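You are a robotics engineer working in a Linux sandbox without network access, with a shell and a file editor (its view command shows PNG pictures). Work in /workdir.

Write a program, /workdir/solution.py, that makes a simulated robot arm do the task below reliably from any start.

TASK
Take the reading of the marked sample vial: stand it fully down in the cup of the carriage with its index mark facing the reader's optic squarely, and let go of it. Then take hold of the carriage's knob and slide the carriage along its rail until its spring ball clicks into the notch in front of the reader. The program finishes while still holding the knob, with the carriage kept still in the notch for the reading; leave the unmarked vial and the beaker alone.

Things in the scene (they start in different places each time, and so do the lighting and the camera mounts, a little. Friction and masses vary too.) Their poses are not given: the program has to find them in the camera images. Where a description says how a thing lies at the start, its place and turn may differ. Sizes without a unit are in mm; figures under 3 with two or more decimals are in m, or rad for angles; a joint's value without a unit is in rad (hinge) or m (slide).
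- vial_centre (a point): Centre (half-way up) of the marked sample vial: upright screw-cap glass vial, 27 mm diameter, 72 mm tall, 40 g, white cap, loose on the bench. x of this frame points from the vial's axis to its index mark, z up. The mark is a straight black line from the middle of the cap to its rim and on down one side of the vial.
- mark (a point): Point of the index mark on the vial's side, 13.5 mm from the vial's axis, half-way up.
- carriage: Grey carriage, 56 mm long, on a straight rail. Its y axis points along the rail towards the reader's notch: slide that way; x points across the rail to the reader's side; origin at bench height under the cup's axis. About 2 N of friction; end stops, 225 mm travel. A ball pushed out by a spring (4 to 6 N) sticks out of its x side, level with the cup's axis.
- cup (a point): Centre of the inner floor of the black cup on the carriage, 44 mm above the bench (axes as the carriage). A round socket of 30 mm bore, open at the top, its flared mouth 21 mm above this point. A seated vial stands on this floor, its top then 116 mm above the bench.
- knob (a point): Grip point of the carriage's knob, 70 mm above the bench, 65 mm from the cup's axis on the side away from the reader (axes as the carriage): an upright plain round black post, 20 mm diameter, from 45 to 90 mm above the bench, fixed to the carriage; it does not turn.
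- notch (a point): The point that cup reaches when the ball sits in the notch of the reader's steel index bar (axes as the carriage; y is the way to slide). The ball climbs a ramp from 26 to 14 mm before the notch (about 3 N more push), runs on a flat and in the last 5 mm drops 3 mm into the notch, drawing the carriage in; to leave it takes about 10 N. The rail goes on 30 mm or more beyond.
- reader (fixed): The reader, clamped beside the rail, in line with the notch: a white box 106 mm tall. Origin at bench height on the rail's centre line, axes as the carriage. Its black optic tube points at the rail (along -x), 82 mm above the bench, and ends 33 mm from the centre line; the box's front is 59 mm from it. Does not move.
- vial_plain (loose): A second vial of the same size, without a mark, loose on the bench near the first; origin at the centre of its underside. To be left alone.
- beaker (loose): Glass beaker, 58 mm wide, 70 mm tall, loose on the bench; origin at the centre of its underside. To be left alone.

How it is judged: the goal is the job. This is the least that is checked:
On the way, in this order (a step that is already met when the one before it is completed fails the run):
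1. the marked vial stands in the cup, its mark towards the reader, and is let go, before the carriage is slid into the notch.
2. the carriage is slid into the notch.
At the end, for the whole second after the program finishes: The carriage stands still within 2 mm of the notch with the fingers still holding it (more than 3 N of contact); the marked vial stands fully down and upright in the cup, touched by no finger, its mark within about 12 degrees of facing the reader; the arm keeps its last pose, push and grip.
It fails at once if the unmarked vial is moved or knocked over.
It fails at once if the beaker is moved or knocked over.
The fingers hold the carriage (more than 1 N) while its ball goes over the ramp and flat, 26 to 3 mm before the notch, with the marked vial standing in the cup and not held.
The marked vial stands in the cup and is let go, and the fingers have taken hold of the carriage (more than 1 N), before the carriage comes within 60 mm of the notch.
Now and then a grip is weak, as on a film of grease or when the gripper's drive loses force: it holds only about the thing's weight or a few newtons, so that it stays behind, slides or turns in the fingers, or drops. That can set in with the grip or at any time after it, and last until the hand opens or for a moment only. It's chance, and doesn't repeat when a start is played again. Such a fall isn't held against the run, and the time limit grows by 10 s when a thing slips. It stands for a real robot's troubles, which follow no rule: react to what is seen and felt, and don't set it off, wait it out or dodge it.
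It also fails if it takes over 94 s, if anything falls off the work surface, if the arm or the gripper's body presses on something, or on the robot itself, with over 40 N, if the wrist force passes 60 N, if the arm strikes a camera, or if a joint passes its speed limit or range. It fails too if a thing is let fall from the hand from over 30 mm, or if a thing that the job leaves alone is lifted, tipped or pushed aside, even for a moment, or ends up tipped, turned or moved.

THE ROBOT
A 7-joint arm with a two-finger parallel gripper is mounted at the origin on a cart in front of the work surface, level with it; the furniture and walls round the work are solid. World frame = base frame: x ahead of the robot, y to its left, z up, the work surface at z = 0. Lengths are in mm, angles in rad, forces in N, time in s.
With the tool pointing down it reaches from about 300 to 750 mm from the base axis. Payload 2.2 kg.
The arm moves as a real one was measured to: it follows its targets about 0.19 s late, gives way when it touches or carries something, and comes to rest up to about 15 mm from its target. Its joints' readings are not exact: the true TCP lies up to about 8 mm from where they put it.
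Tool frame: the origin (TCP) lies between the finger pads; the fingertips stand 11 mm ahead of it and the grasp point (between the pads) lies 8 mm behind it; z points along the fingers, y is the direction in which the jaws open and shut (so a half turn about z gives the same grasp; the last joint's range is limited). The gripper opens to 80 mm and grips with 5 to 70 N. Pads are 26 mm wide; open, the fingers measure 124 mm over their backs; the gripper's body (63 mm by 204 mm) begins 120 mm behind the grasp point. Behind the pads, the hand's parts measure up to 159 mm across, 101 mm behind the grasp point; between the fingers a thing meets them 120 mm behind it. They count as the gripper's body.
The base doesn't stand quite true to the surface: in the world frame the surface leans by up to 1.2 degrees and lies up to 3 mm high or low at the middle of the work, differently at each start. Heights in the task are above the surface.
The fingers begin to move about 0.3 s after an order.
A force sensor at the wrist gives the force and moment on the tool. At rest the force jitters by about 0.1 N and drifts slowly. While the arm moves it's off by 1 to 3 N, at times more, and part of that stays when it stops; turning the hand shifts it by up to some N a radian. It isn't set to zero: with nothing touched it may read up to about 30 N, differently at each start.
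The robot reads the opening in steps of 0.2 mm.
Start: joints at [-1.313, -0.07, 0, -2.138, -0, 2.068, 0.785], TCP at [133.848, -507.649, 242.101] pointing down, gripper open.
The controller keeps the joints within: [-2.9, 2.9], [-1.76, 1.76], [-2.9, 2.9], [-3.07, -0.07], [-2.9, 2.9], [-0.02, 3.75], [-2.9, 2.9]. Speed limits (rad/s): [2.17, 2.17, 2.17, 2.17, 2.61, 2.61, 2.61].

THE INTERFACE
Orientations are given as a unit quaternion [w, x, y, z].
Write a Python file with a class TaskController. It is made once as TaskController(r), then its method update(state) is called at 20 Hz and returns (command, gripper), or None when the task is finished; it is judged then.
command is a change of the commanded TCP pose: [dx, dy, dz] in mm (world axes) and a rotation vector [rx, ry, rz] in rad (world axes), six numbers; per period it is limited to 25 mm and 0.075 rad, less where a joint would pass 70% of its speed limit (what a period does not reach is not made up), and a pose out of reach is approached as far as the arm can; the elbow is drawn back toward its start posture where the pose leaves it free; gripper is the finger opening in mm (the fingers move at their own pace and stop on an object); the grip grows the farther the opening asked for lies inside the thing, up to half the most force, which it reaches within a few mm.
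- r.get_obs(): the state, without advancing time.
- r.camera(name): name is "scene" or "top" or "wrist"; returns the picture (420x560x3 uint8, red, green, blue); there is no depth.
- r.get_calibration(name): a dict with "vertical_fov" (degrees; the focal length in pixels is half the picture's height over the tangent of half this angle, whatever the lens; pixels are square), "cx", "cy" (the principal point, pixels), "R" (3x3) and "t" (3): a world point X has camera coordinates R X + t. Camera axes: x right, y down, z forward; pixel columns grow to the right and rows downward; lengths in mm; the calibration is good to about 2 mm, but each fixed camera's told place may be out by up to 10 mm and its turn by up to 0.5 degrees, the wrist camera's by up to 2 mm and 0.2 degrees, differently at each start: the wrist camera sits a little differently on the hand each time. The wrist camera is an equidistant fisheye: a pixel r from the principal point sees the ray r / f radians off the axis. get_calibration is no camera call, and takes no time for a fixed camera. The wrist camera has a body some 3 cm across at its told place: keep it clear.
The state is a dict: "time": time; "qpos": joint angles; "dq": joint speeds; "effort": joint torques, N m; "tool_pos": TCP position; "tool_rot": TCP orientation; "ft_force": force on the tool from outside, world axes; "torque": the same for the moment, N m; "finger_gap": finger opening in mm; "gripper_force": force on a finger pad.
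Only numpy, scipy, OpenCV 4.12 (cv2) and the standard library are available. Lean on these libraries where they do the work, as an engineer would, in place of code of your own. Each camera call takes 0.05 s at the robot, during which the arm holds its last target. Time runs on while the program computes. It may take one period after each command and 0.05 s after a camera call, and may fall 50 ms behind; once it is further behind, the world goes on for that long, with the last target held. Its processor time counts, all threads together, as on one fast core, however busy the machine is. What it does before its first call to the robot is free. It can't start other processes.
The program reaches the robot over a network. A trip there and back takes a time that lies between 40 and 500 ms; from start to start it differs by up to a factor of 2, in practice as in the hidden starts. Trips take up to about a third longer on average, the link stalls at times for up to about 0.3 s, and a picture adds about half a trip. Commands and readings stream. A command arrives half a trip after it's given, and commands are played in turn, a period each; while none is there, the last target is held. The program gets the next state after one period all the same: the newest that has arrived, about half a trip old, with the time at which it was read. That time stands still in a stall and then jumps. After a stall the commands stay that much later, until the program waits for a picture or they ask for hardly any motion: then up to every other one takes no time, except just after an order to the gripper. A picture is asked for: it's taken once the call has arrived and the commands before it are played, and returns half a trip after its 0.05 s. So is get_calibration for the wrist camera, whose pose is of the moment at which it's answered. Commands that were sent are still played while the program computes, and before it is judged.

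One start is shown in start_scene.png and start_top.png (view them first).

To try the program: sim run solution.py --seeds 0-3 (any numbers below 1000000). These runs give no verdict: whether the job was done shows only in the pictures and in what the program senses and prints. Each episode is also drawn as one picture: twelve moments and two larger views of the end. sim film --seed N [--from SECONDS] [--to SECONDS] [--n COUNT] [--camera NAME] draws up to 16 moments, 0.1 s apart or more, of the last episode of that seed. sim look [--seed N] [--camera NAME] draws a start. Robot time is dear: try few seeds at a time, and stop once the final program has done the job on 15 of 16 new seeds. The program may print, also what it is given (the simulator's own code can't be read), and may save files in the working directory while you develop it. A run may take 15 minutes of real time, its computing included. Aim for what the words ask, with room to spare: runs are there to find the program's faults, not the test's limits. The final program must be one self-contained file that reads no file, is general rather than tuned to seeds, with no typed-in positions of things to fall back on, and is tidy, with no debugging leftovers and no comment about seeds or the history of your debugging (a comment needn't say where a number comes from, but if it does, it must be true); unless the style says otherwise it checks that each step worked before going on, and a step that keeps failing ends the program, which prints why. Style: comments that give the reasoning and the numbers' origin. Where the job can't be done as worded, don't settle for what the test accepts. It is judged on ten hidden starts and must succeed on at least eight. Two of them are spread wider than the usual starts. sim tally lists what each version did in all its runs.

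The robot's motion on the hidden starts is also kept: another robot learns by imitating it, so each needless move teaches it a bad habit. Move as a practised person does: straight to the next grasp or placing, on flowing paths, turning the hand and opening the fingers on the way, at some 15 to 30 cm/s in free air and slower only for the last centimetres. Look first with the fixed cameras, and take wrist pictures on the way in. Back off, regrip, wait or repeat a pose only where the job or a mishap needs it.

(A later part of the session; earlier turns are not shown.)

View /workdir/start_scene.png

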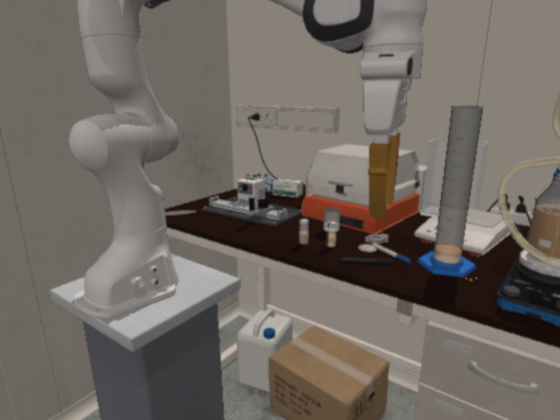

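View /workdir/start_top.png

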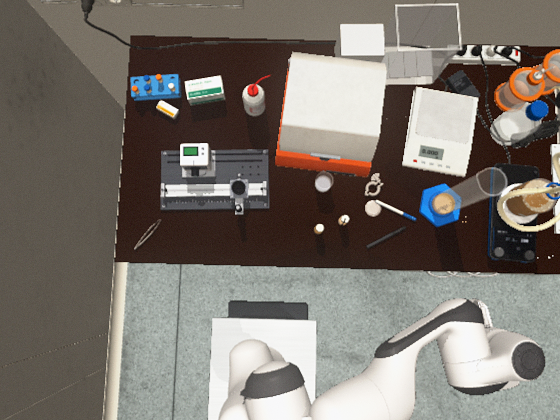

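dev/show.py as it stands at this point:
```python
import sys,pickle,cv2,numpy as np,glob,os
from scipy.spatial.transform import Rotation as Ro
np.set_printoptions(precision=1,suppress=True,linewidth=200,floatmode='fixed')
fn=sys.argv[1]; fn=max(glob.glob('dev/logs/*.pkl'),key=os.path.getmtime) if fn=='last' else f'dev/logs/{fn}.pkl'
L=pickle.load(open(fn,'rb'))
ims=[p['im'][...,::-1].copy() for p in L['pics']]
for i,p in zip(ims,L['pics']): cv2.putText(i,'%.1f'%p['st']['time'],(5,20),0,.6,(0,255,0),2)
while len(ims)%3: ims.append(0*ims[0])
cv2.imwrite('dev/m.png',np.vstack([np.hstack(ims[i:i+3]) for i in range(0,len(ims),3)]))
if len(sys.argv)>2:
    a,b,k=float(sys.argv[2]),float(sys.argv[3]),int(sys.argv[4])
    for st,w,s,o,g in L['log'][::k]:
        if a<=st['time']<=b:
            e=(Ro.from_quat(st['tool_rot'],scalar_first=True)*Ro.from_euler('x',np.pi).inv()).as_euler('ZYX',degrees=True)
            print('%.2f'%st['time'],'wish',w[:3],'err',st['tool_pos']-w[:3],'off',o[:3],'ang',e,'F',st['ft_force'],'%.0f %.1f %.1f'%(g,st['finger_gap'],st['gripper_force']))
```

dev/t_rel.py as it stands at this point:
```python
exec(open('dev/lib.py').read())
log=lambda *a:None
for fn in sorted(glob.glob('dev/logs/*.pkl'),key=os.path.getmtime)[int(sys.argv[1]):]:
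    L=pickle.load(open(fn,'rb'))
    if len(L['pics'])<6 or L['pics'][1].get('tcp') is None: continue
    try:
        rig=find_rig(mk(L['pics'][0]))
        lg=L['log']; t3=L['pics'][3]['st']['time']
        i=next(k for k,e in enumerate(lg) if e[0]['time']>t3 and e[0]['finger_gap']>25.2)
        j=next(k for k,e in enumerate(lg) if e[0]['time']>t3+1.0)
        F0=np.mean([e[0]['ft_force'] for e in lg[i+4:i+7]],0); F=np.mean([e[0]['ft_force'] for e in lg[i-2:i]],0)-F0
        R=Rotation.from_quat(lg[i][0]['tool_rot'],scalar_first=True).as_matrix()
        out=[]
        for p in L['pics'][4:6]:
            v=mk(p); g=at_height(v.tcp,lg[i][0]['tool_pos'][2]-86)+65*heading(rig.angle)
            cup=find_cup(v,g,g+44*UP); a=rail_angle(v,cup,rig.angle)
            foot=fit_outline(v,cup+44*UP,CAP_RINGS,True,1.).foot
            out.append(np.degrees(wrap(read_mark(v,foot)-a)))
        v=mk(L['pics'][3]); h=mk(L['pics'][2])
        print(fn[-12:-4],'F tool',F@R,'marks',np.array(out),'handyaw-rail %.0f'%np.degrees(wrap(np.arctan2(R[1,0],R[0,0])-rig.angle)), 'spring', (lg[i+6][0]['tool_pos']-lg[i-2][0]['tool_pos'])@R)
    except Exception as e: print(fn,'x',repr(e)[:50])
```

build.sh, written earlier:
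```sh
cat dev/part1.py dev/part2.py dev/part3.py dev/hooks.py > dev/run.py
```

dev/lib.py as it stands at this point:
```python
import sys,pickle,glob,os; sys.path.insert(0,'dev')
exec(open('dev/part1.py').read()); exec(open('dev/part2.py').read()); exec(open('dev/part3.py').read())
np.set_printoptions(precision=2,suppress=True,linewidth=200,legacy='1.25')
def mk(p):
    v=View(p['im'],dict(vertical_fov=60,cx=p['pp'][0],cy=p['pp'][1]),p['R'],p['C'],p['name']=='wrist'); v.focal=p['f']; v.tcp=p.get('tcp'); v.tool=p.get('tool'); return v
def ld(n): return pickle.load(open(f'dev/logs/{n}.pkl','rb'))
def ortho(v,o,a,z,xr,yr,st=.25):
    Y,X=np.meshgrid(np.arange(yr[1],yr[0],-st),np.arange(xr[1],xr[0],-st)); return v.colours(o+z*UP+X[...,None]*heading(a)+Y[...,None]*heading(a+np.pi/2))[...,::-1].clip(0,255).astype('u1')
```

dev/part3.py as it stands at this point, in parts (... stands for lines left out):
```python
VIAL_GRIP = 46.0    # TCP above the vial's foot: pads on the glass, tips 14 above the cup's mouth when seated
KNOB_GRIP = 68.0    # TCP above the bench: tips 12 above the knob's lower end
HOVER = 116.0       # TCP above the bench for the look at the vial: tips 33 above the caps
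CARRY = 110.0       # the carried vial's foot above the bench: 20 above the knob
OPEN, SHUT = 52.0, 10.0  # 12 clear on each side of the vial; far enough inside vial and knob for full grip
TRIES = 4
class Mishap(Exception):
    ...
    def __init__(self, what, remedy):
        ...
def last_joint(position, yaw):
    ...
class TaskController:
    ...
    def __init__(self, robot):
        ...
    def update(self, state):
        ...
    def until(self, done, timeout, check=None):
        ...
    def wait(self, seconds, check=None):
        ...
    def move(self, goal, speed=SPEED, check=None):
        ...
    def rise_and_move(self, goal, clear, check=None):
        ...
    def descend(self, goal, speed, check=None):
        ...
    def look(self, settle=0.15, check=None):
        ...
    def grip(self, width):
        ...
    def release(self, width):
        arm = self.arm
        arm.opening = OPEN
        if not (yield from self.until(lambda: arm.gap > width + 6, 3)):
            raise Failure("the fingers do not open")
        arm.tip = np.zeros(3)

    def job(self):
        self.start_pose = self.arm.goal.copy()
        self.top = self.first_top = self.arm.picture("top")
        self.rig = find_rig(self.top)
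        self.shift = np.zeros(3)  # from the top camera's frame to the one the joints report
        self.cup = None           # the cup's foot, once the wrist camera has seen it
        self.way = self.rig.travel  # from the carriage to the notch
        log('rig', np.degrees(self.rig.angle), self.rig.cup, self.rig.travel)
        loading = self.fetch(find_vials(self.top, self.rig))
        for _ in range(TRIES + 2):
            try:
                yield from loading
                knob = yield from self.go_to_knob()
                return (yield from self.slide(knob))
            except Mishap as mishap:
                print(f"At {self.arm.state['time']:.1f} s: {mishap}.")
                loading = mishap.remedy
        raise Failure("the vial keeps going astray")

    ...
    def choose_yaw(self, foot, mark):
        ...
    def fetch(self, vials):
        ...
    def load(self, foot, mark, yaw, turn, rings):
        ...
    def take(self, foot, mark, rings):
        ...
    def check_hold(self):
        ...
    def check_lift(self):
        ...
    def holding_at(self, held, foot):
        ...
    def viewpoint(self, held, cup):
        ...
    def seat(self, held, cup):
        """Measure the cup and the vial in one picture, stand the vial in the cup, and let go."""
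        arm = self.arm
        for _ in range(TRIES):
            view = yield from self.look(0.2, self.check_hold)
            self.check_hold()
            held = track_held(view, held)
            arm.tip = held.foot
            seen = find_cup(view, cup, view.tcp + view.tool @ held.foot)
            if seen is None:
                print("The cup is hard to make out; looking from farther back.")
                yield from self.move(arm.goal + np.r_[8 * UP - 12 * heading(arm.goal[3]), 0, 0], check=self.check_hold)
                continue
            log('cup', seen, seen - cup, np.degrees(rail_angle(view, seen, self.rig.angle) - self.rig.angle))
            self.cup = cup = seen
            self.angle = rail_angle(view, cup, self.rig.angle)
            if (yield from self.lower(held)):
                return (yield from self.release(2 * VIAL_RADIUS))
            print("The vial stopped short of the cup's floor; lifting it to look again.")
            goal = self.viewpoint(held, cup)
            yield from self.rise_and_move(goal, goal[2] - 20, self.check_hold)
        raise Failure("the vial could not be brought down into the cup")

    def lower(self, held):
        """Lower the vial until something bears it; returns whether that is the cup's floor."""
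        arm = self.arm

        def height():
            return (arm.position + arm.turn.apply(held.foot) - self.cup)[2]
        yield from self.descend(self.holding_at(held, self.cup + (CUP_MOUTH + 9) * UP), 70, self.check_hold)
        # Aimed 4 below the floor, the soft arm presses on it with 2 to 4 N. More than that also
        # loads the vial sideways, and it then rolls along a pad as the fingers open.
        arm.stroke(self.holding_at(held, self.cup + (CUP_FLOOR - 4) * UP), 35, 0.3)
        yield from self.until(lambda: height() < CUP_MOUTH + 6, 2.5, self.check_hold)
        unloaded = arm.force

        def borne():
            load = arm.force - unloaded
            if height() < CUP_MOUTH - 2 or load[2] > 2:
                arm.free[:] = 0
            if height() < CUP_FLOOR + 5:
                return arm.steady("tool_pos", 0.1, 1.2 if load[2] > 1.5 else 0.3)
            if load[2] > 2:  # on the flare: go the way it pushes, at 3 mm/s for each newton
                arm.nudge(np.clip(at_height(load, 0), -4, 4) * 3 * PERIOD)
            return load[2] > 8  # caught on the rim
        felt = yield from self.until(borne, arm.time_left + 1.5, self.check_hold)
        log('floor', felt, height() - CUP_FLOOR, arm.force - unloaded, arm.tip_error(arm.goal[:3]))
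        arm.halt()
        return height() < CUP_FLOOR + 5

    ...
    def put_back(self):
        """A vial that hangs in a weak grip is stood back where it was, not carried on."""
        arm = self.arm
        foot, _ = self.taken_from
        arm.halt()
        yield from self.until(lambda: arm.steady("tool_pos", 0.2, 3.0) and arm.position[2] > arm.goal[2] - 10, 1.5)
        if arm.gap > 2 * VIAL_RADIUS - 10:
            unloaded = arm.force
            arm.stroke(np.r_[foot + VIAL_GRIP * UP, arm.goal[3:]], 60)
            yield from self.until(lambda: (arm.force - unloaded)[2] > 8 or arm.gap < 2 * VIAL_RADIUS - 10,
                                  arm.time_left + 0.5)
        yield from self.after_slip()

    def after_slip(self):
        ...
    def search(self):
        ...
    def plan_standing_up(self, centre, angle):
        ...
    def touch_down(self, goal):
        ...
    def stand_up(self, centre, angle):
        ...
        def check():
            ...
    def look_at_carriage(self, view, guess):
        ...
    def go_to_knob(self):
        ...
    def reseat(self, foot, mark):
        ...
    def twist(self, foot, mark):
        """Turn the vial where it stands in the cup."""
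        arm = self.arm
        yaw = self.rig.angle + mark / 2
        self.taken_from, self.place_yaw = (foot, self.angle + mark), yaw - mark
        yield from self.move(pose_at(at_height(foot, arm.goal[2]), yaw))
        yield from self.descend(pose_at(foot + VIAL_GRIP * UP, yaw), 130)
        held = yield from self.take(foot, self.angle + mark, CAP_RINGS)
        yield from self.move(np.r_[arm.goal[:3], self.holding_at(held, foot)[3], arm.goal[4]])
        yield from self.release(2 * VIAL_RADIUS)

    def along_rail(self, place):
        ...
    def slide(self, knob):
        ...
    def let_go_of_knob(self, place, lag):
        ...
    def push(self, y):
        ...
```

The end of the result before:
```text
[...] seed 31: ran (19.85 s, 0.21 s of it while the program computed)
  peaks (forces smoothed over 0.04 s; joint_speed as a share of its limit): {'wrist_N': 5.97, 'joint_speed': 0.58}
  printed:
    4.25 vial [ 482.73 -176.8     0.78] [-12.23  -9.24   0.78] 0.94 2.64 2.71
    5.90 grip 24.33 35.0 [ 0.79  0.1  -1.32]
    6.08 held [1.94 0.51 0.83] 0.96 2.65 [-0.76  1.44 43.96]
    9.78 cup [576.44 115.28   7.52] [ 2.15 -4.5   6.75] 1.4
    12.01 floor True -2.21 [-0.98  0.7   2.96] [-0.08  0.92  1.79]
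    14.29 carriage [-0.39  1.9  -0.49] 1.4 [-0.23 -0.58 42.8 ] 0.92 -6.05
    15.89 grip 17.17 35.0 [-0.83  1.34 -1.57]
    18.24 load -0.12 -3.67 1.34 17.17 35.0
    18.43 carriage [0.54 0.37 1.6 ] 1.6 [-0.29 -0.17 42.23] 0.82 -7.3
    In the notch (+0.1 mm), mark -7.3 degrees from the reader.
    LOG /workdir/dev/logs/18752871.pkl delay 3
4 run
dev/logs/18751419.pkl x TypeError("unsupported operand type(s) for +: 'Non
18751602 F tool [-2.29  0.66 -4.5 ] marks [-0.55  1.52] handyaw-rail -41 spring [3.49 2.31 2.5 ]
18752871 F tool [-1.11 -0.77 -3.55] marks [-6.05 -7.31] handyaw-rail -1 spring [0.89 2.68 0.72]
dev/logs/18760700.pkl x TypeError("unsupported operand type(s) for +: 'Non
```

```bash
cd /workdir; sim film --seed 21 --from 10.3 --to 11.8 --n 16 --camera wrist; sim film --seed 31 --from 11.7 --to 13.2 --n 16 --camera wrist; python3 dev/show.py 18752871 11.6 13 1;  python3 dev/show.py 18760700 10.4 11.6 1
```

```text
picture: /workdir/pics/part_1_21.png
picture: /workdir/pics/part_2_31.png
11.62 wish [575.8 116.8  92.4] err [ 0.6  0.0 13.3] off [ 2.5 -3.1  0.4] ang [-2.2 -1.0  0.8] F [-11.8  -4.1   1.1] 10 24.3 35.0
11.68 wish [575.8 116.8  91.8] err [ 0.4 -0.1 11.9] off [ 2.5 -3.1  0.4] ang [-2.2 -1.0  0.7] F [-12.9  -3.8   1.2] 10 24.3 35.0
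11.72 wish [575.8 116.8  91.5] err [ 0.2 -0.1 10.0] off [ 2.5 -3.1  0.4] ang [-2.2 -1.0  0.7] F [-12.5  -3.8   0.9] 10 24.3 35.0
11.78 wish [575.8 116.8  91.5] err [ 0.0 -0.1  7.9] off [ 2.5 -3.1  0.4] ang [-2.2 -1.0  0.7] F [-12.7  -4.2   0.9] 10 24.3 35.0
11.82 wish [575.8 116.8  91.5] err [-0.1 -0.0  5.8] off [ 2.5 -3.1  0.4] ang [-2.2 -1.0  0.7] F [-12.7  -4.3   1.6] 10 24.3 35.0
11.88 wish [575.8 116.8  91.5] err [-0.2  0.0  3.9] off [ 2.5 -3.1  0.4] ang [-2.2 -1.0  0.7] F [-12.9  -4.2   0.8] 10 24.3 35.0
11.93 wish [575.8 116.8  91.5] err [-0.2  0.1  2.4] off [ 2.5 -3.1  0.4] ang [-2.2 -1.0  0.7] F [-12.9  -3.7   1.4] 10 24.3 35.0
11.97 wish [575.8 116.8  91.5] err [0.0 0.2 1.7] off [ 2.5 -3.1  0.4] ang [-2.2 -1.0  0.7] F [-14.2  -4.1   4.5] 10 24.3 35.0
12.01 wish [575.8 116.8  91.5] err [0.2 0.4 1.8] off [ 2.5 -3.1  0.4] ang [-2.2 -1.0  0.7] F [-13.4  -4.0   4.4] 52 24.3 35.0
12.01 wish [575.8 116.8  91.5] err [0.2 0.4 1.8] off [ 2.5 -3.1  0.4] ang [-2.2 -1.0  0.7] F [-13.4  -4.0   4.4] 52 24.3 35.0
12.01 wish [575.8 116.8  91.5] err [0.2 0.4 1.8] off [ 2.5 -3.1  0.4] ang [-2.2 -1.0  0.7] F [-13.4  -4.0   4.4] 52 24.3 35.0
12.18 wish [575.8 116.8  91.5] err [0.2 0.4 1.8] off [ 2.5 -3.1  0.4] ang [-2.1 -1.0  0.7] F [-13.7  -4.0   4.2] 52 24.3 35.0
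12.22 wish [575.8 116.8  91.5] err [0.2 0.4 1.8] off [ 2.5 -3.1  0.4] ang [-2.1 -1.0  0.6] F [-13.8  -4.2   4.2] 52 24.3 35.0
12.28 wish [575.8 116.8  91.5] err [0.2 0.4 1.8] off [ 2.5 -3.1  0.4] ang [-2.1 -1.0  0.6] F [-13.7  -4.0   4.4] 52 24.3 35.0
12.32 wish [575.8 116.8  91.5] err [0.2 0.4 1.8] off [ 2.5 -3.1  0.4] ang [-2.1 -1.1  0.6] F [-13.7  -3.9   4.4] 52 24.3 35.0
12.38 wish [575.8 116.8  91.5] err [0.2 0.4 1.8] off [ 2.5 -3.1  0.4] ang [-2.1 -1.1  0.6] F [-13.8  -3.9   4.3] 52 24.3 35.0
12.43 wish [575.8 116.8  91.5] err [0.2 0.4 1.8] off [ 2.5 -3.1  0.4] ang [-2.1 -1.1  0.6] F [-13.8  -3.9   4.7] 52 24.3 35.0
12.47 wish [575.8 116.8  91.5] err [0.2 0.4 1.7] off [ 2.5 -3.1  0.4] ang [-2.1 -1.1  0.6] F [-13.9  -3.9   4.6] 52 24.3 35.0
12.53 wish [575.8 116.8  91.5] err [0.2 0.4 1.7] off [ 2.5 -3.1  0.4] ang [-2.1 -1.1  0.6] F [-13.8  -3.9   4.7] 52 24.3 35.0
12.57 wish [575.8 116.8  91.5] err [0.3 0.5 1.8] off [ 2.5 -3.1  0.4] ang [-2.1 -1.1  0.6] F [-13.1  -3.9   2.9] 52 25.6 6.1
12.62 wish [575.8 116.8  91.5] err [0.4 0.3 1.8] off [ 2.5 -3.1  0.4] ang [-2.1 -1.1  0.6] F [-12.6  -4.0   1.2] 52 29.1 0.1
12.68 wish [575.8 116.8  91.6] err [ 0.6 -0.3  1.5] off [ 2.5 -3.1  0.4] ang [-2.1 -1.1  0.5] F [-12.5  -4.7   1.1] 52 33.5 0.0
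12.72 wish [575.8 116.8  92.9] err [ 0.7 -0.9  0.0] off [ 2.5 -3.1  0.4] ang [-2.2 -1.1  0.5] F [-12.5  -4.5   0.8] 52 38.5 0.0
12.78 wish [575.8 116.8  96.2] err [ 0.9 -1.5 -3.4] off [ 2.5 -3.1  0.4] ang [-2.2 -1.1  0.5] F [-12.5  -4.6   1.2] 52 43.4 0.0
12.82 wish [575.8 116.8 101.7] err [ 1.0 -2.0 -9.0] off [ 2.5 -3.1  0.4] ang [-2.3 -1.1  0.5] F [-12.9  -4.7   1.1] 52 48.2 0.0
12.88 wish [575.8 116.8 108.9] err [  1.0  -2.3 -16.4] off [ 2.5 -3.1  0.4] ang [-2.3 -1.1  0.5] F [-12.7  -4.8   0.9] 52 50.7 0.0
12.93 wish [575.8 116.8 117.0] err [  1.0  -2.4 -24.6] off [ 2.5 -3.1  0.4] ang [-2.3 -1.1  0.4] F [-12.8  -4.7   1.2] 52 51.5 0.0
12.97 wish [575.8 116.8 125.1] err [  1.1  -2.5 -32.7] off [ 2.5 -3.1  0.4] ang [-2.3 -1.1  0.4] F [-12.6  -4.8   1.2] 52 51.8 0.0
10.40 wish [541.2 169.1  83.3] err [ 0.3 -0.8  9.3] off [ 1.6 -3.5 -0.2] ang [81.4  0.3  0.4] F [-7.9  5.8 -1.1] 10 24.3 35.0
10.45 wish [541.2 169.1  83.3] err [ 0.3 -0.7  7.6] off [ 1.6 -3.5 -0.2] ang [81.4  0.3  0.4] F [-8.0  5.8 -1.1] 10 24.3 35.0
10.50 wish [541.2 169.1  83.3] err [ 0.2 -0.6  6.0] off [ 1.6 -3.5 -0.2] ang [81.4  0.3  0.4] F [-8.4  4.9 -1.4] 10 24.3 35.0
10.55 wish [541.2 169.1  83.3] err [ 0.2 -0.5  4.4] off [ 1.6 -3.5 -0.2] ang [81.4  0.3  0.4] F [-7.7  5.3 -1.1] 10 24.3 35.0
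10.60 wish [541.2 169.1  83.3] err [ 0.8 -0.1  4.0] off [ 1.6 -3.5 -0.2] ang [81.4  0.2  0.3] F [-8.1  5.6  2.5] 10 24.3 35.0
10.65 wish [541.2 169.1  83.3] err [1.0 0.0 4.0] off [ 1.6 -3.5 -0.2] ang [81.4  0.3  0.2] F [-8.9  5.3  2.9] 52 24.3 35.0
10.70 wish [541.2 169.1  83.3] err [1.0 0.0 4.0] off [ 1.6 -3.5 -0.2] ang [81.4  0.3  0.2] F [-9.0  5.5  3.7] 52 24.3 35.0
10.75 wish [541.2 169.1  83.3] err [1.0 0.0 4.0] off [ 1.6 -3.5 -0.2] ang [81.5  0.3  0.2] F [-9.2  5.7  4.1] 52 24.3 35.0
10.80 wish [541.2 169.1  83.3] err [1.0 0.1 4.0] off [ 1.6 -3.5 -0.2] ang [81.5  0.3  0.2] F [-9.3  5.6  4.8] 52 24.3 35.0
10.85 wish [541.2 169.1  83.3] err [1.0 0.1 3.9] off [ 1.6 -3.5 -0.2] ang [81.5  0.3  0.2] F [-9.2  5.7  5.0] 52 24.3 35.0
10.90 wish [541.2 169.1  83.3] err [1.0 0.1 3.9] off [ 1.6 -3.5 -0.2] ang [81.5  0.4  0.2] F [-9.5  5.6  5.4] 52 24.3 35.0
10.95 wish [541.2 169.1  83.3] err [1.0 0.1 3.9] off [ 1.6 -3.5 -0.2] ang [81.5  0.4  0.2] F [-9.6  5.7  5.9] 52 24.3 35.0
11.00 wish [541.2 169.1  83.3] err [1.0 0.1 3.9] off [ 1.6 -3.5 -0.2] ang [81.5  0.4  0.1] F [-9.9  5.6  5.7] 52 24.3 35.0
11.05 wish [541.2 169.1  83.3] err [1.0 0.2 3.9] off [ 1.6 -3.5 -0.2] ang [81.5  0.4  0.1] F [-9.7  5.8  5.8] 52 24.3 35.0
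11.10 wish [541.2 169.1  83.3] err [1.1 0.2 3.9] off [ 1.6 -3.5 -0.2] ang [81.5  0.4  0.1] F [-8.7  6.2  2.8] 52 26.1 3.4
11.15 wish [541.2 169.1  83.3] err [1.2 0.1 3.7] off [ 1.6 -3.5 -0.2] ang [81.5  0.5  0.1] F [-7.7  5.5 -0.9] 52 29.9 0.0
11.20 wish [541.2 169.1  83.4] err [ 1.1 -0.5  3.0] off [ 1.6 -3.5 -0.2] ang [81.5  0.5  0.1] F [-7.8  5.4 -1.0] 52 34.3 0.0
11.25 wish [541.2 169.1  84.8] err [ 1.1 -1.2  0.9] off [ 1.6 -3.5 -0.2] ang [81.4  0.5  0.1] F [-7.9  5.2 -0.7] 52 39.3 0.0
11.30 wish [541.2 169.1  88.2] err [ 1.1 -1.8 -3.1] off [ 1.6 -3.5 -0.2] ang [81.4  0.6  0.1] F [-7.5  5.0 -1.2] 52 44.2 0.0
11.35 wish [541.2 169.1  93.8] err [ 1.1 -2.3 -9.4] off [ 1.6 -3.5 -0.2] ang [81.4  0.6  0.1] F [-7.6  5.4 -1.0] 52 48.8 0.0
11.40 wish [541.2 169.1 101.5] err [  1.1  -2.6 -17.4] off [ 1.6 -3.5 -0.2] ang [81.3  0.6  0.1] F [-7.7  5.4 -0.8] 52 50.9 0.0
11.45 wish [541.2 169.1 110.2] err [  1.1  -2.8 -26.3] off [ 1.6 -3.5 -0.2] ang [81.3  0.7  0.1] F [-7.8  5.4 -1.2] 52 51.7 0.0
11.50 wish [541.2 169.1 118.8] err [  1.1  -2.9 -34.9] off [ 1.6 -3.5 -0.2] ang [81.3  0.7  0.1] F [-7.9  5.4 -0.6] 52 51.8 0.0
11.55 wish [541.2 169.1 126.5] err [  1.1  -2.8 -42.6] off [ 1.6 -3.5 -0.2] ang [81.3  0.7  0.1] F [-7.6  5.4 -1.0] 52 52.0 0.0
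11.60 wish [541.1 169.1 132.2] err [  1.3  -2.7 -47.7] off [ 1.4 -3.1 -0.2] ang [81.4  0.7  0.1] F [-8.0  6.1 -1.1] 52 52.0 0.0
```

View /workdir/pics/part_1_21.png

View /workdir/pics/part_2_31.png

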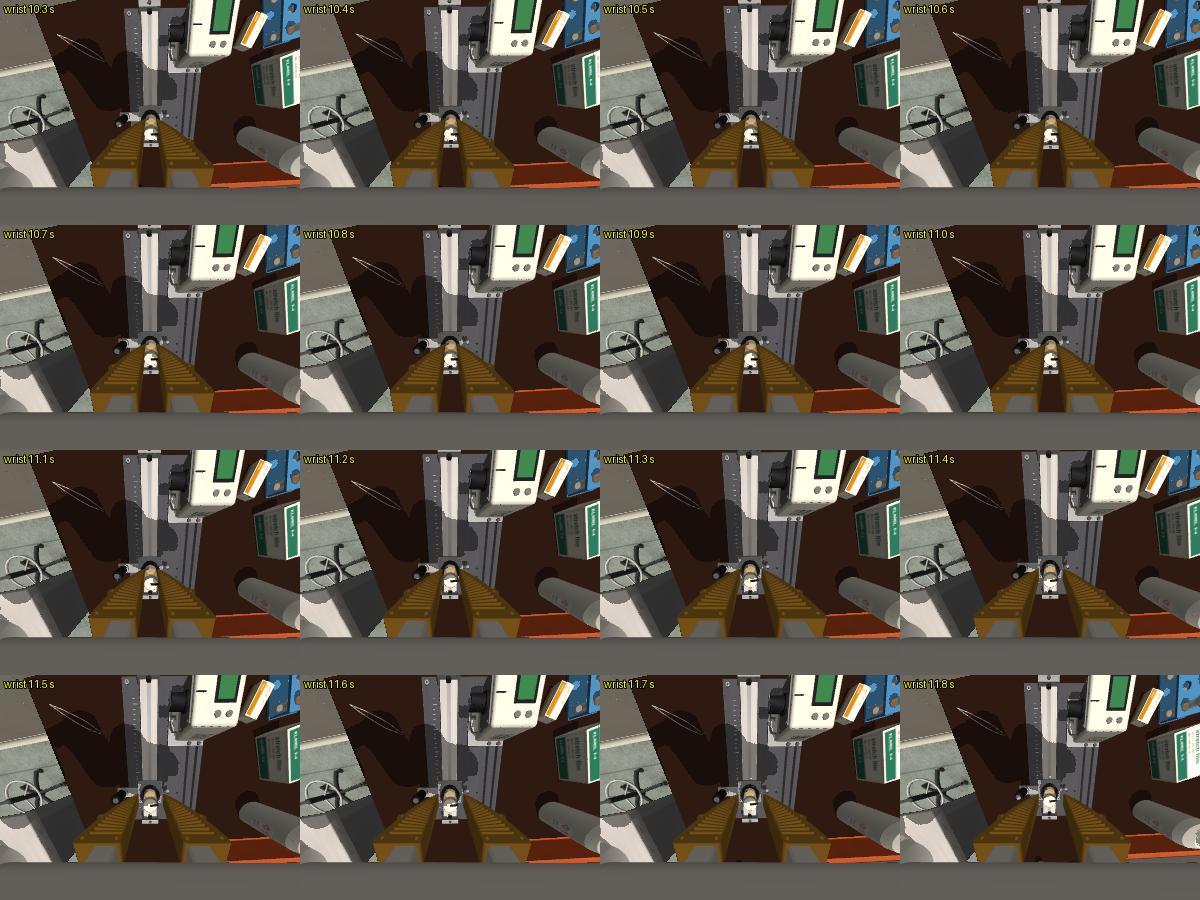

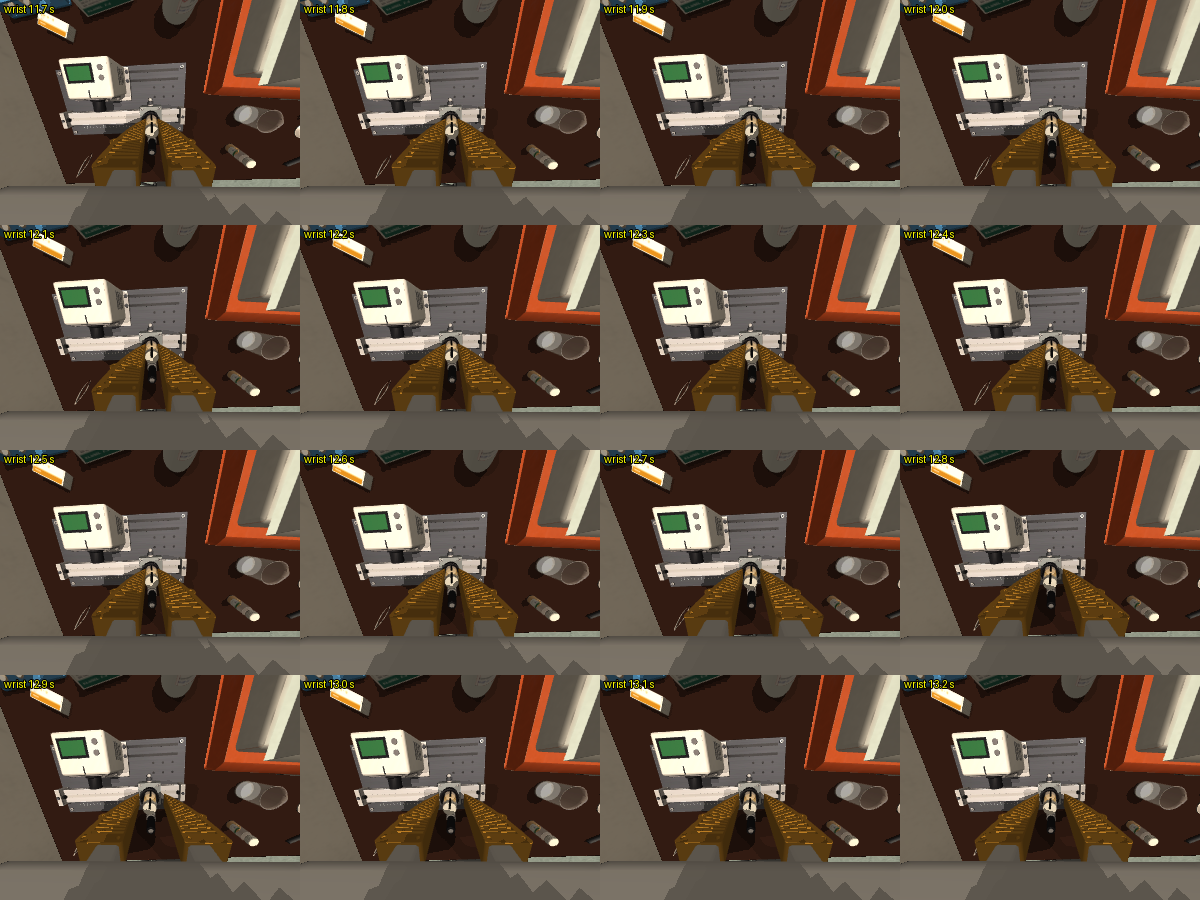

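```bash
cd /workdir; python3 - <<'E'
s=open('dev/part3.py').read()
s=s.replace('''    def job(self):''','''    def let_go_of_vial(self):
        """Ease the grip off first: pads that snap open spin a standing vial by several degrees."""
        for opening in np.linspace(2 * VIAL_RADIUS - 3, 2 * VIAL_RADIUS + 1, 8):
            self.arm.opening = opening
            yield
        yield from self.release(2 * VIAL_RADIUS)

    def job(self):''')
s=s.replace("return (yield from self.release(2 * VIAL_RADIUS))","return (yield from self.let_go_of_vial())")
s=s.replace("""arm.goal[4]])
        yield from self.release(2 * VIAL_RADIUS)""","""arm.goal[4]])
        yield from self.let_go_of_vial()""")
open('dev/part3.py','w').write(s)
E
sh dev/build.sh;  sim run dev/run.py --seeds 21,31,33,26 2>&1 | grep -v -e cupfit -e track -e way -e rig -e yaw -e drawn; 
```

```text
seed 21: ran (26.36 s, 0.11 s of it while the program computed)
  peaks (forces smoothed over 0.04 s; joint_speed as a share of its limit): {'wrist_N': 6.64, 'joint_speed': 0.48}
  printed:
    2.59 vial [ 348.64 -269.78    5.98] [-12.77 -11.48   5.98] 0.86 2.89 2.79
    4.19 grip 24.33 34.99 [ 0.07  1.7  -2.15]
    4.41 held [0.05 1.81 2.3 ] 0.92 2.88 [ 0.46  0.44 41.54]
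    8.38 cup [541.59 168.76   2.06] [ 5.34 -8.43 -3.92] 1.9
    10.62 floor True -0.12 [-0.86 -0.18  2.32] [0.87 0.62 3.88]
    14.09 carriage [-0.74  3.6   0.24] 1.6 [ 2.09  0.68 43.81] 0.93 12.51
    At 14.1 s: the vial turned as it was let go.
    16.19 grip 24.33 35.0 [-1.19  0.29 -2.84]
    16.41 held [ 0.27  1.53 -0.15] 0.82 0.08 [ 1.23 -1.54 43.28]
    19.38 carriage [ 0.08 -0.04  0.19] 1.6 [ 2.03  1.03 43.69] 0.96 -3.61
    20.98 grip 17.33 35.0 [-0.64  0.32 -3.29]
    23.73 load 1.05 -3.84 -0.44 17.33 35.0
    23.94 carriage [ 0.43  1.75 -1.17] 1.9 [ 1.88  1.2  43.19] 0.94 -4.26
    24.79 load -0.56 0.41 -0.15 17.33 34.99
    25.01 carriage [ 0.51  1.85 -0.75] 1.9 [ 1.65  1.64 43.58] 0.9 -4.76
    In the notch (+0.1 mm), mark -4.8 degrees from the reader.
    LOG /workdir/dev/logs/18867336.pkl delay 3
seed 31: ran (20.34 s, 0.24 s of it while the program computed)
  peaks (forces smoothed over 0.04 s; joint_speed as a share of its limit): {'wrist_N': 5.97, 'joint_speed': 0.58}
  printed:
    4.24 vial [ 482.72 -176.75    0.81] [-12.24  -9.18   0.81] 0.93 2.64 2.71
    5.89 grip 24.33 35.0 [ 0.78  0.09 -1.32]
    6.08 held [2.01 0.48 0.9 ] 0.96 2.65 [-0.8   1.46 43.92]
    9.78 cup [576.43 115.19   7.52] [ 2.16 -4.64  6.71] 1.4
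    12.18 floor True -2.15 [-1.28  0.81  4.42] [-0.07  0.93  1.85]
    14.84 carriage [-0.39  2.04 -0.83] 1.4 [ 0.1  -0.2  42.88] 0.94 -4.96
    16.44 grip 17.17 35.0 [-0.81  1.32 -1.57]
    18.74 load -0.1 -3.89 1.6 17.17 35.0
    18.93 carriage [0.54 0.37 1.7 ] 1.6 [-0.02  0.15 42.33] 0.86 -5.84
    In the notch (+0.1 mm), mark -5.8 degrees from the reader.
    LOG /workdir/dev/logs/18851810.pkl delay 3
seed 33: ran (26.67 s, 0.24 s of it while the program computed)
  peaks (forces smoothed over 0.04 s; joint_speed as a share of its limit): {'wrist_N': 6.73, 'joint_speed': 0.63}
  printed:
    2.89 vial [ 431.04 -218.42    1.26] [-0.83 -4.03  1.26] 0.93 2.17 1.83
    4.51 grip 24.33 35.01 [-0.02  0.78 -0.94]
    The grip on the vial is weak; taking it afresh.
    6.07 grip 23.37 35.0 [ 0.67 -1.21 -0.29]
    6.28 held [-0.7  -0.2  -2.05] 0.94 2.15 [-0.6  -0.35 47.74]
    9.58 cup [530.35 115.3   -1.2 ] [ 4.47 -3.85 -2.46] 2.4
    11.93 floor True -2.02 [-1.94  0.96  6.49] [-0.04  2.2   1.98]
    15.14 carriage [-0.58  3.18  0.17] 2.5 [ 1.99  0.27 44.47] 0.94 10.49
    At 15.1 s: the vial turned as it was let go.
    17.24 grip 23.37 35.0 [-1.04 -0.46 -2.9 ]
    17.46 held [-0.35  1.08 -0.85] 0.76 0.11 [ 0.68 -1.08 43.91]
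    20.42 carriage [-0.15 -0.04  0.5 ] 2.5 [ 1.97  0.13 44.39] 0.96 -2.78
    22.42 grip 16.06 35.0 [ 1.35  0.5  -1.92]
    25.07 load 0.06 -2.14 0.34 16.06 35.01
    25.27 carriage [-1.16  2.96  0.49] 2.6 [ 1.67  0.42 43.09] 0.94 -1.92
    In the notch (+0.2 mm), mark -1.9 degrees from the reader.
    LOG /workdir/dev/logs/18877322.pkl delay 3
seed 26: ran (18.84 s, 0.18 s of it while the program computed)
  peaks (forces smoothed over 0.04 s; joint_speed as a share of its limit): {'wrist_N': 7.66, 'joint_speed': 0.5}
  printed:
    2.67 vial [ 368.92 -222.27    0.35] [  6.69 -12.37   0.35] 0.92 1.29 1.31
    4.82 grip 24.33 34.99 [ 0.24 -0.03 -0.99]
    4.98 held [0.55 0.4  0.23] 0.9 1.29 [ 0.   -0.02 44.78]
    8.01 cup [580.25 150.83  -1.12] [ 5.18  4.58 -1.47] 1.2
    10.41 floor True -0.55 [-2.05  0.34  8.58] [ 0.42 -0.27  3.45]
    13.07 carriage [-1.59 -0.27  0.74] 1.5 [ 1.3  -0.06 44.97] 0.58 -3.89
    14.68 grip 17.17 35.0 [-0.61  0.71 -1.64]
    17.27 load 0.87 -2.96 -0.18 17.17 35.01
    17.45 carriage [ 0.29  2.43 -0.45] 1.9 [ 1.14  0.15 45.1 ] 0.68 -3.55
    In the notch (+0.1 mm), mark -3.5 degrees from the reader.
    LOG /workdir/dev/logs/18854656.pkl delay 3
4 run
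```

```bash
cd /workdir; python3 - <<'E'
s=open('dev/part3.py').read()
s=s[:s.index("    def let_go_of_vial")]+s[s.index("    def job(self):"):]
s=s.replace("self.let_go_of_vial()","self.release(2 * VIAL_RADIUS)")
s=s.replace('''        # Aimed 4 below the floor, the soft arm presses on it with 2 to 4 N. More than that also
        # loads the vial sideways, and it then rolls along a pad as the fingers open.
''','''        # Aimed 4 below the floor, whose height is known to about 2, the soft arm presses on it with a few N.
''')
s=s.replace('''        arm.halt()
        return height() < CUP_FLOOR + 5
''','''        # Take the pressure off at once: a loaded vial rolls along a pad as the fingers open.
        arm.halt()
        arm.nudge((arm.position[2] + 1 - arm.wish[2]) * UP)
        return height() < CUP_FLOOR + 5
''')
open('dev/part3.py','w').write(s)
E
sh dev/build.sh;  sim run dev/run.py --seeds 21,31,33,26 2>&1 | grep -v -e cupfit -e track -e way -e rig -e yaw -e drawn -e vial\ \\[ ; python3 dev/t_rel.py -4
```

```text
seed 21: ran (25.77 s, 0.28 s of it while the program computed)
  peaks (forces smoothed over 0.04 s; joint_speed as a share of its limit): {'wrist_N': 5.75, 'joint_speed': 0.49}
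  printed:
    4.21 grip 24.33 34.99 [ 0.07  1.69 -2.14]
    4.42 held [-0.02  1.68  2.51] 0.92 2.88 [ 0.59  0.47 41.34]
    8.39 cup [541.65 168.81   2.04] [ 5.51 -8.49 -3.81] 2.0
    10.64 floor True -0.05 [-0.86 -0.17  2.51] [0.85 0.64 3.95]
    13.76 carriage [-0.79  3.59  0.37] 1.5 [ 1.46  2.27 43.68] 0.9 11.61
    At 13.8 s: the vial turned as it was let go.
    15.86 grip 24.33 34.97 [-0.92 -0.34 -2.78]
    16.07 held [1.18 1.55 0.13] 0.82 0.08 [ 1.61 -1.62 43.19]
    18.68 carriage [0.2  0.5  0.01] 1.6 [ 1.5   1.55 43.79] 0.94 0.94
    20.28 grip 17.33 35.0 [-0.74  0.5  -3.31]
    23.03 load 1.18 -3.85 -0.81 17.33 35.0
    23.25 carriage [ 0.53  1.66 -0.87] 1.9 [ 1.38  1.87 42.94] 0.93 0.49
    24.12 load -0.44 0.11 -0.15 17.33 34.99
    24.34 carriage [0.51 1.74 0.27] 1.9 [ 1.38  2.24 42.72] 0.9 0.59
    In the notch (+0.2 mm), mark +0.6 degrees from the reader.
    LOG /workdir/dev/logs/18979259.pkl delay 3
seed 31: ran (19.79 s, 0.17 s of it while the program computed)
  peaks (forces smoothed over 0.04 s; joint_speed as a share of its limit): {'wrist_N': 5.97, 'joint_speed': 0.58}
  printed:
    5.87 grip 24.33 35.0 [ 0.79  0.09 -1.32]
    6.05 held [2.18 0.36 0.63] 0.93 2.64 [-0.98  1.43 44.21]
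    9.72 cup [576.29 115.65   7.09] [ 2.06 -4.21  6.43] 1.4
    12.01 floor True -2.13 [-0.79  0.6   2.46] [-0.09  0.69  1.87]
    14.28 carriage [0.21 1.67 0.1 ] 1.4 [-0.17 -0.55 42.77] 0.94 -5.75
    15.88 grip 17.17 35.0 [-0.83  1.27 -1.46]
    18.18 load -0.45 -3.62 1.2 17.17 35.0
    18.38 carriage [0.04 0.35 1.55] 1.6 [-0.17 -0.06 42.03] 0.83 -5.94
    In the notch (+0.2 mm), mark -5.9 degrees from the reader.
    LOG /workdir/dev/logs/18964662.pkl delay 3
seed 33: ran (18.87 s, 0.23 s of it while the program computed)
  peaks (forces smoothed over 0.04 s; joint_speed as a share of its limit): {'wrist_N': 8.17, 'joint_speed': 0.63}
  printed:
    4.95 grip 24.33 34.99 [-0.64 -0.44 -0.98]
    5.15 held [-0.21 -0.65  0.88] 0.92 2.16 [-0.26 -0.09 44.36]
    8.49 cup [530.54 115.76  -0.65] [ 4.78 -3.27 -1.79] 1.8
    10.74 floor True -0.73 [-1.26  0.03  4.65] [-0.34  1.64  3.27]
    13.10 carriage [-0.82  2.74 -0.17] 2.6 [ 1.28  0.59 44.36] 0.94 1.37
    14.70 grip 17.33 35.0 [-1.    1.02 -1.82]
    17.25 load -1.24 -3.56 1.17 17.33 35.0
    17.47 carriage [ 1.13  2.81 -0.01] 2.8 [ 1.12  0.94 43.71] 0.93 0.65
    In the notch (-0.0 mm), mark +0.6 degrees from the reader.
    LOG /workdir/dev/logs/18969710.pkl delay 3
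seed 26: ran (18.52 s, 0.25 s of it while the program computed)
  peaks (forces smoothed over 0.04 s; joint_speed as a share of its limit): {'wrist_N': 7.43, 'joint_speed': 0.5}
  printed:
    4.82 grip 24.33 34.99 [ 0.24 -0.03 -0.99]
    4.98 held [0.55 0.4  0.23] 0.9 1.29 [ 0.   -0.02 44.78]
    8.01 cup [580.25 150.83  -1.12] [ 5.18  4.58 -1.47] 1.2
    10.47 floor True -0.56 [-2.25  0.7   9.05] [ 0.31 -0.36  3.44]
    12.75 carriage [-1.76 -0.23  0.55] 1.6 [ 1.1   0.33 44.87] 0.6 0.01
    14.35 grip 17.17 35.0 [-0.56  0.78 -1.62]
    16.95 load 0.39 -3.13 -0.27 17.17 35.0
    17.12 carriage [ 0.39  2.45 -0.53] 1.9 [ 1.06  0.23 45.1 ] 0.71 0.01
    In the notch (+0.0 mm), mark +0.0 degrees from the reader.
    LOG /workdir/dev/logs/18960777.pkl delay 3
4 run
18960777 F tool [-1.96  0.28 -1.72] marks [ 0.02 -0.  ] handyaw-rail -39 spring [3.18 2.89 0.39]
18964662 F tool [-0.4  -0.75 -0.38] marks [-5.77 -5.95] handyaw-rail -0 spring [0.49 2.28 0.03]
18969710 F tool [-1.65  0.95 -1.92] marks [1.35 0.64] handyaw-rail -43 spring [2.81 1.59 0.26]
dev/logs/18979259.pkl x TypeError("unsupported operand type(s) for +: 'Non
```

```bash
cd /workdir; python3 - <<'E'
s=open('dev/part3.py').read()
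s=s.replace("self.cup + (CUP_FLOOR - 4) * UP","self.cup + CUP_FLOOR * UP")
open('dev/part3.py','w').write(s)
E
sh dev/build.sh;  sim run dev/run.py --seeds 21,31,28,37 2>&1 | grep -v -e cupfit -e track -e way -e rig -e yaw -e drawn -e vial\ \\[ ; python3 dev/t_rel.py -4
```

```text
seed 21: ran (25.27 s, 0.13 s of it while the program computed)
  peaks (forces smoothed over 0.04 s; joint_speed as a share of its limit): {'wrist_N': 5.45, 'joint_speed': 0.49}
  printed:
    4.17 grip 24.33 34.99 [ 0.06  1.69 -2.15]
    4.38 held [0.01 1.68 2.53] 0.92 2.87 [ 0.57  0.44 41.3 ]
    8.35 cup [541.62 168.8    2.16] [ 5.3  -8.41 -3.8 ] 2.0
    10.65 floor True 0.16 [-0.65  0.2   1.94] [0.29 0.28 0.16]
    13.77 carriage [-0.73  3.65  0.08] 1.6 [ 1.29  2.27 43.73] 0.89 8.5
    At 13.8 s: the vial turned as it was let go.
    15.87 grip 24.33 34.98 [-0.89 -0.31 -2.77]
    16.08 held [1.29 1.5  0.21] 0.85 0.02 [ 1.57 -1.61 43.15]
    18.65 carriage [0.09 0.55 0.47] 1.6 [ 1.73  1.58 43.71] 0.93 0.82
    20.25 grip 17.33 35.01 [-0.84  0.66 -3.29]
    23.65 load 0.12 -1.79 0.29 17.33 35.01
    23.87 carriage [ 0.74  1.72 -1.6 ] 1.9 [ 1.46  1.75 43.3 ] 0.94 0.58
    In the notch (+0.3 mm), mark +0.6 degrees from the reader.
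    LOG /workdir/dev/logs/19094654.pkl delay 3
seed 31: ran (19.93 s, 0.15 s of it while the program computed)
  peaks (forces smoothed over 0.04 s; joint_speed as a share of its limit): {'wrist_N': 5.97, 'joint_speed': 0.58}
  printed:
    5.86 grip 24.33 35.0 [ 0.79  0.09 -1.31]
    6.04 held [2.08 0.42 0.98] 0.96 2.65 [-0.82  1.44 43.87]
    9.72 cup [576.3  115.66   7.21] [ 2.02 -4.17  6.52] 1.4
    12.18 floor True -0.81 [-0.27  0.7   0.35] [-0.46  0.36 -0.81]
    14.39 carriage [-0.33  1.58  0.14] 1.4 [-1.12 -0.55 42.63] 0.96 -5.11
    15.99 grip 17.17 35.0 [-0.79  1.35 -1.37]
    18.34 load 0.07 -3.37 1.24 17.17 35.0
    18.53 carriage [0.59 0.37 1.26] 1.6 [-0.91 -0.42 42.58] 0.67 -6.71
    In the notch (+0.2 mm), mark -6.7 degrees from the reader.
    LOG /workdir/dev/logs/19077693.pkl delay 3
seed 28: ran (17.66 s, 0.19 s of it while the program computed)
  peaks (forces smoothed over 0.04 s; joint_speed as a share of its limit): {'wrist_N': 5.99, 'joint_speed': 0.43}
  printed:
    4.62 grip 24.33 34.95 [-0.24  0.32 -1.31]
    4.78 held [1.34 2.21 2.12] 0.97 0.76 [ 1.94 -0.65 42.87]
    7.61 cup [572.74 112.21   6.45] [ 9.25 -0.43  4.71] 1.0
    10.06 floor True -1.13 [-0.42  0.42  1.58] [ 0.09 -0.09 -1.13]
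    12.08 carriage [0.4  1.2  0.15] 1.0 [-0.55 -0.05 43.22] 0.93 -0.44
    13.68 grip 17.17 35.0 [-0.47  0.57 -2.61]
    16.08 load 1.27 -3.79 -0.03 17.17 35.0
    16.26 carriage [0.13 2.26 1.08] 1.2 [-0.59  0.52 42.58] 0.9 -0.47
    In the notch (+0.1 mm), mark -0.5 degrees from the reader.
    LOG /workdir/dev/logs/19075663.pkl delay 3
seed 37: ran (18.95 s, 0.11 s of it while the program computed)
  peaks (forces smoothed over 0.04 s; joint_speed as a share of its limit): {'wrist_N': 6.35, 'joint_speed': 0.59}
  printed:
    4.69 grip 24.33 34.99 [ 0.6  -0.27 -0.79]
    4.88 held [0.71 1.58 2.8 ] 0.9 1.74 [ 1.49 -0.2  42.64]
    7.83 cup [617.04 130.3   -3.96] [ 8.88  5.   -3.04] 0.2
    10.38 floor True -1.01 [-0.93  0.81  2.41] [-0.45  0.25 -1.01]
    12.77 carriage [-1.26  0.49  0.68] 1.1 [-0.24  1.97 43.09] 0.93 0.82
    14.37 grip 17.33 35.01 [-0.08  0.95 -0.88]
    17.42 load 0.85 -2.6 -0.61 17.33 34.99
    17.61 carriage [-0.21  1.56 -1.62] 1.3 [-0.23  1.53 42.46] 0.93 0.35
    In the notch (+0.5 mm), mark +0.3 degrees from the reader.
    LOG /workdir/dev/logs/19077433.pkl delay 3
4 run
dev/logs/19075663.pkl x TypeError("unsupported operand type(s) for +: 'Non
19077433 F tool [-1.79  0.05 -3.27] marks [0.8  0.31] handyaw-rail -41 spring [ 3.62  2.14 -0.02]
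19077693 F tool [-0.11 -1.05  0.22] marks [-5.12 -6.73] handyaw-rail 0 spring [0.49 2.43 0.08]
dev/logs/19094654.pkl x TypeError("unsupported operand type(s) for +: 'Non
```

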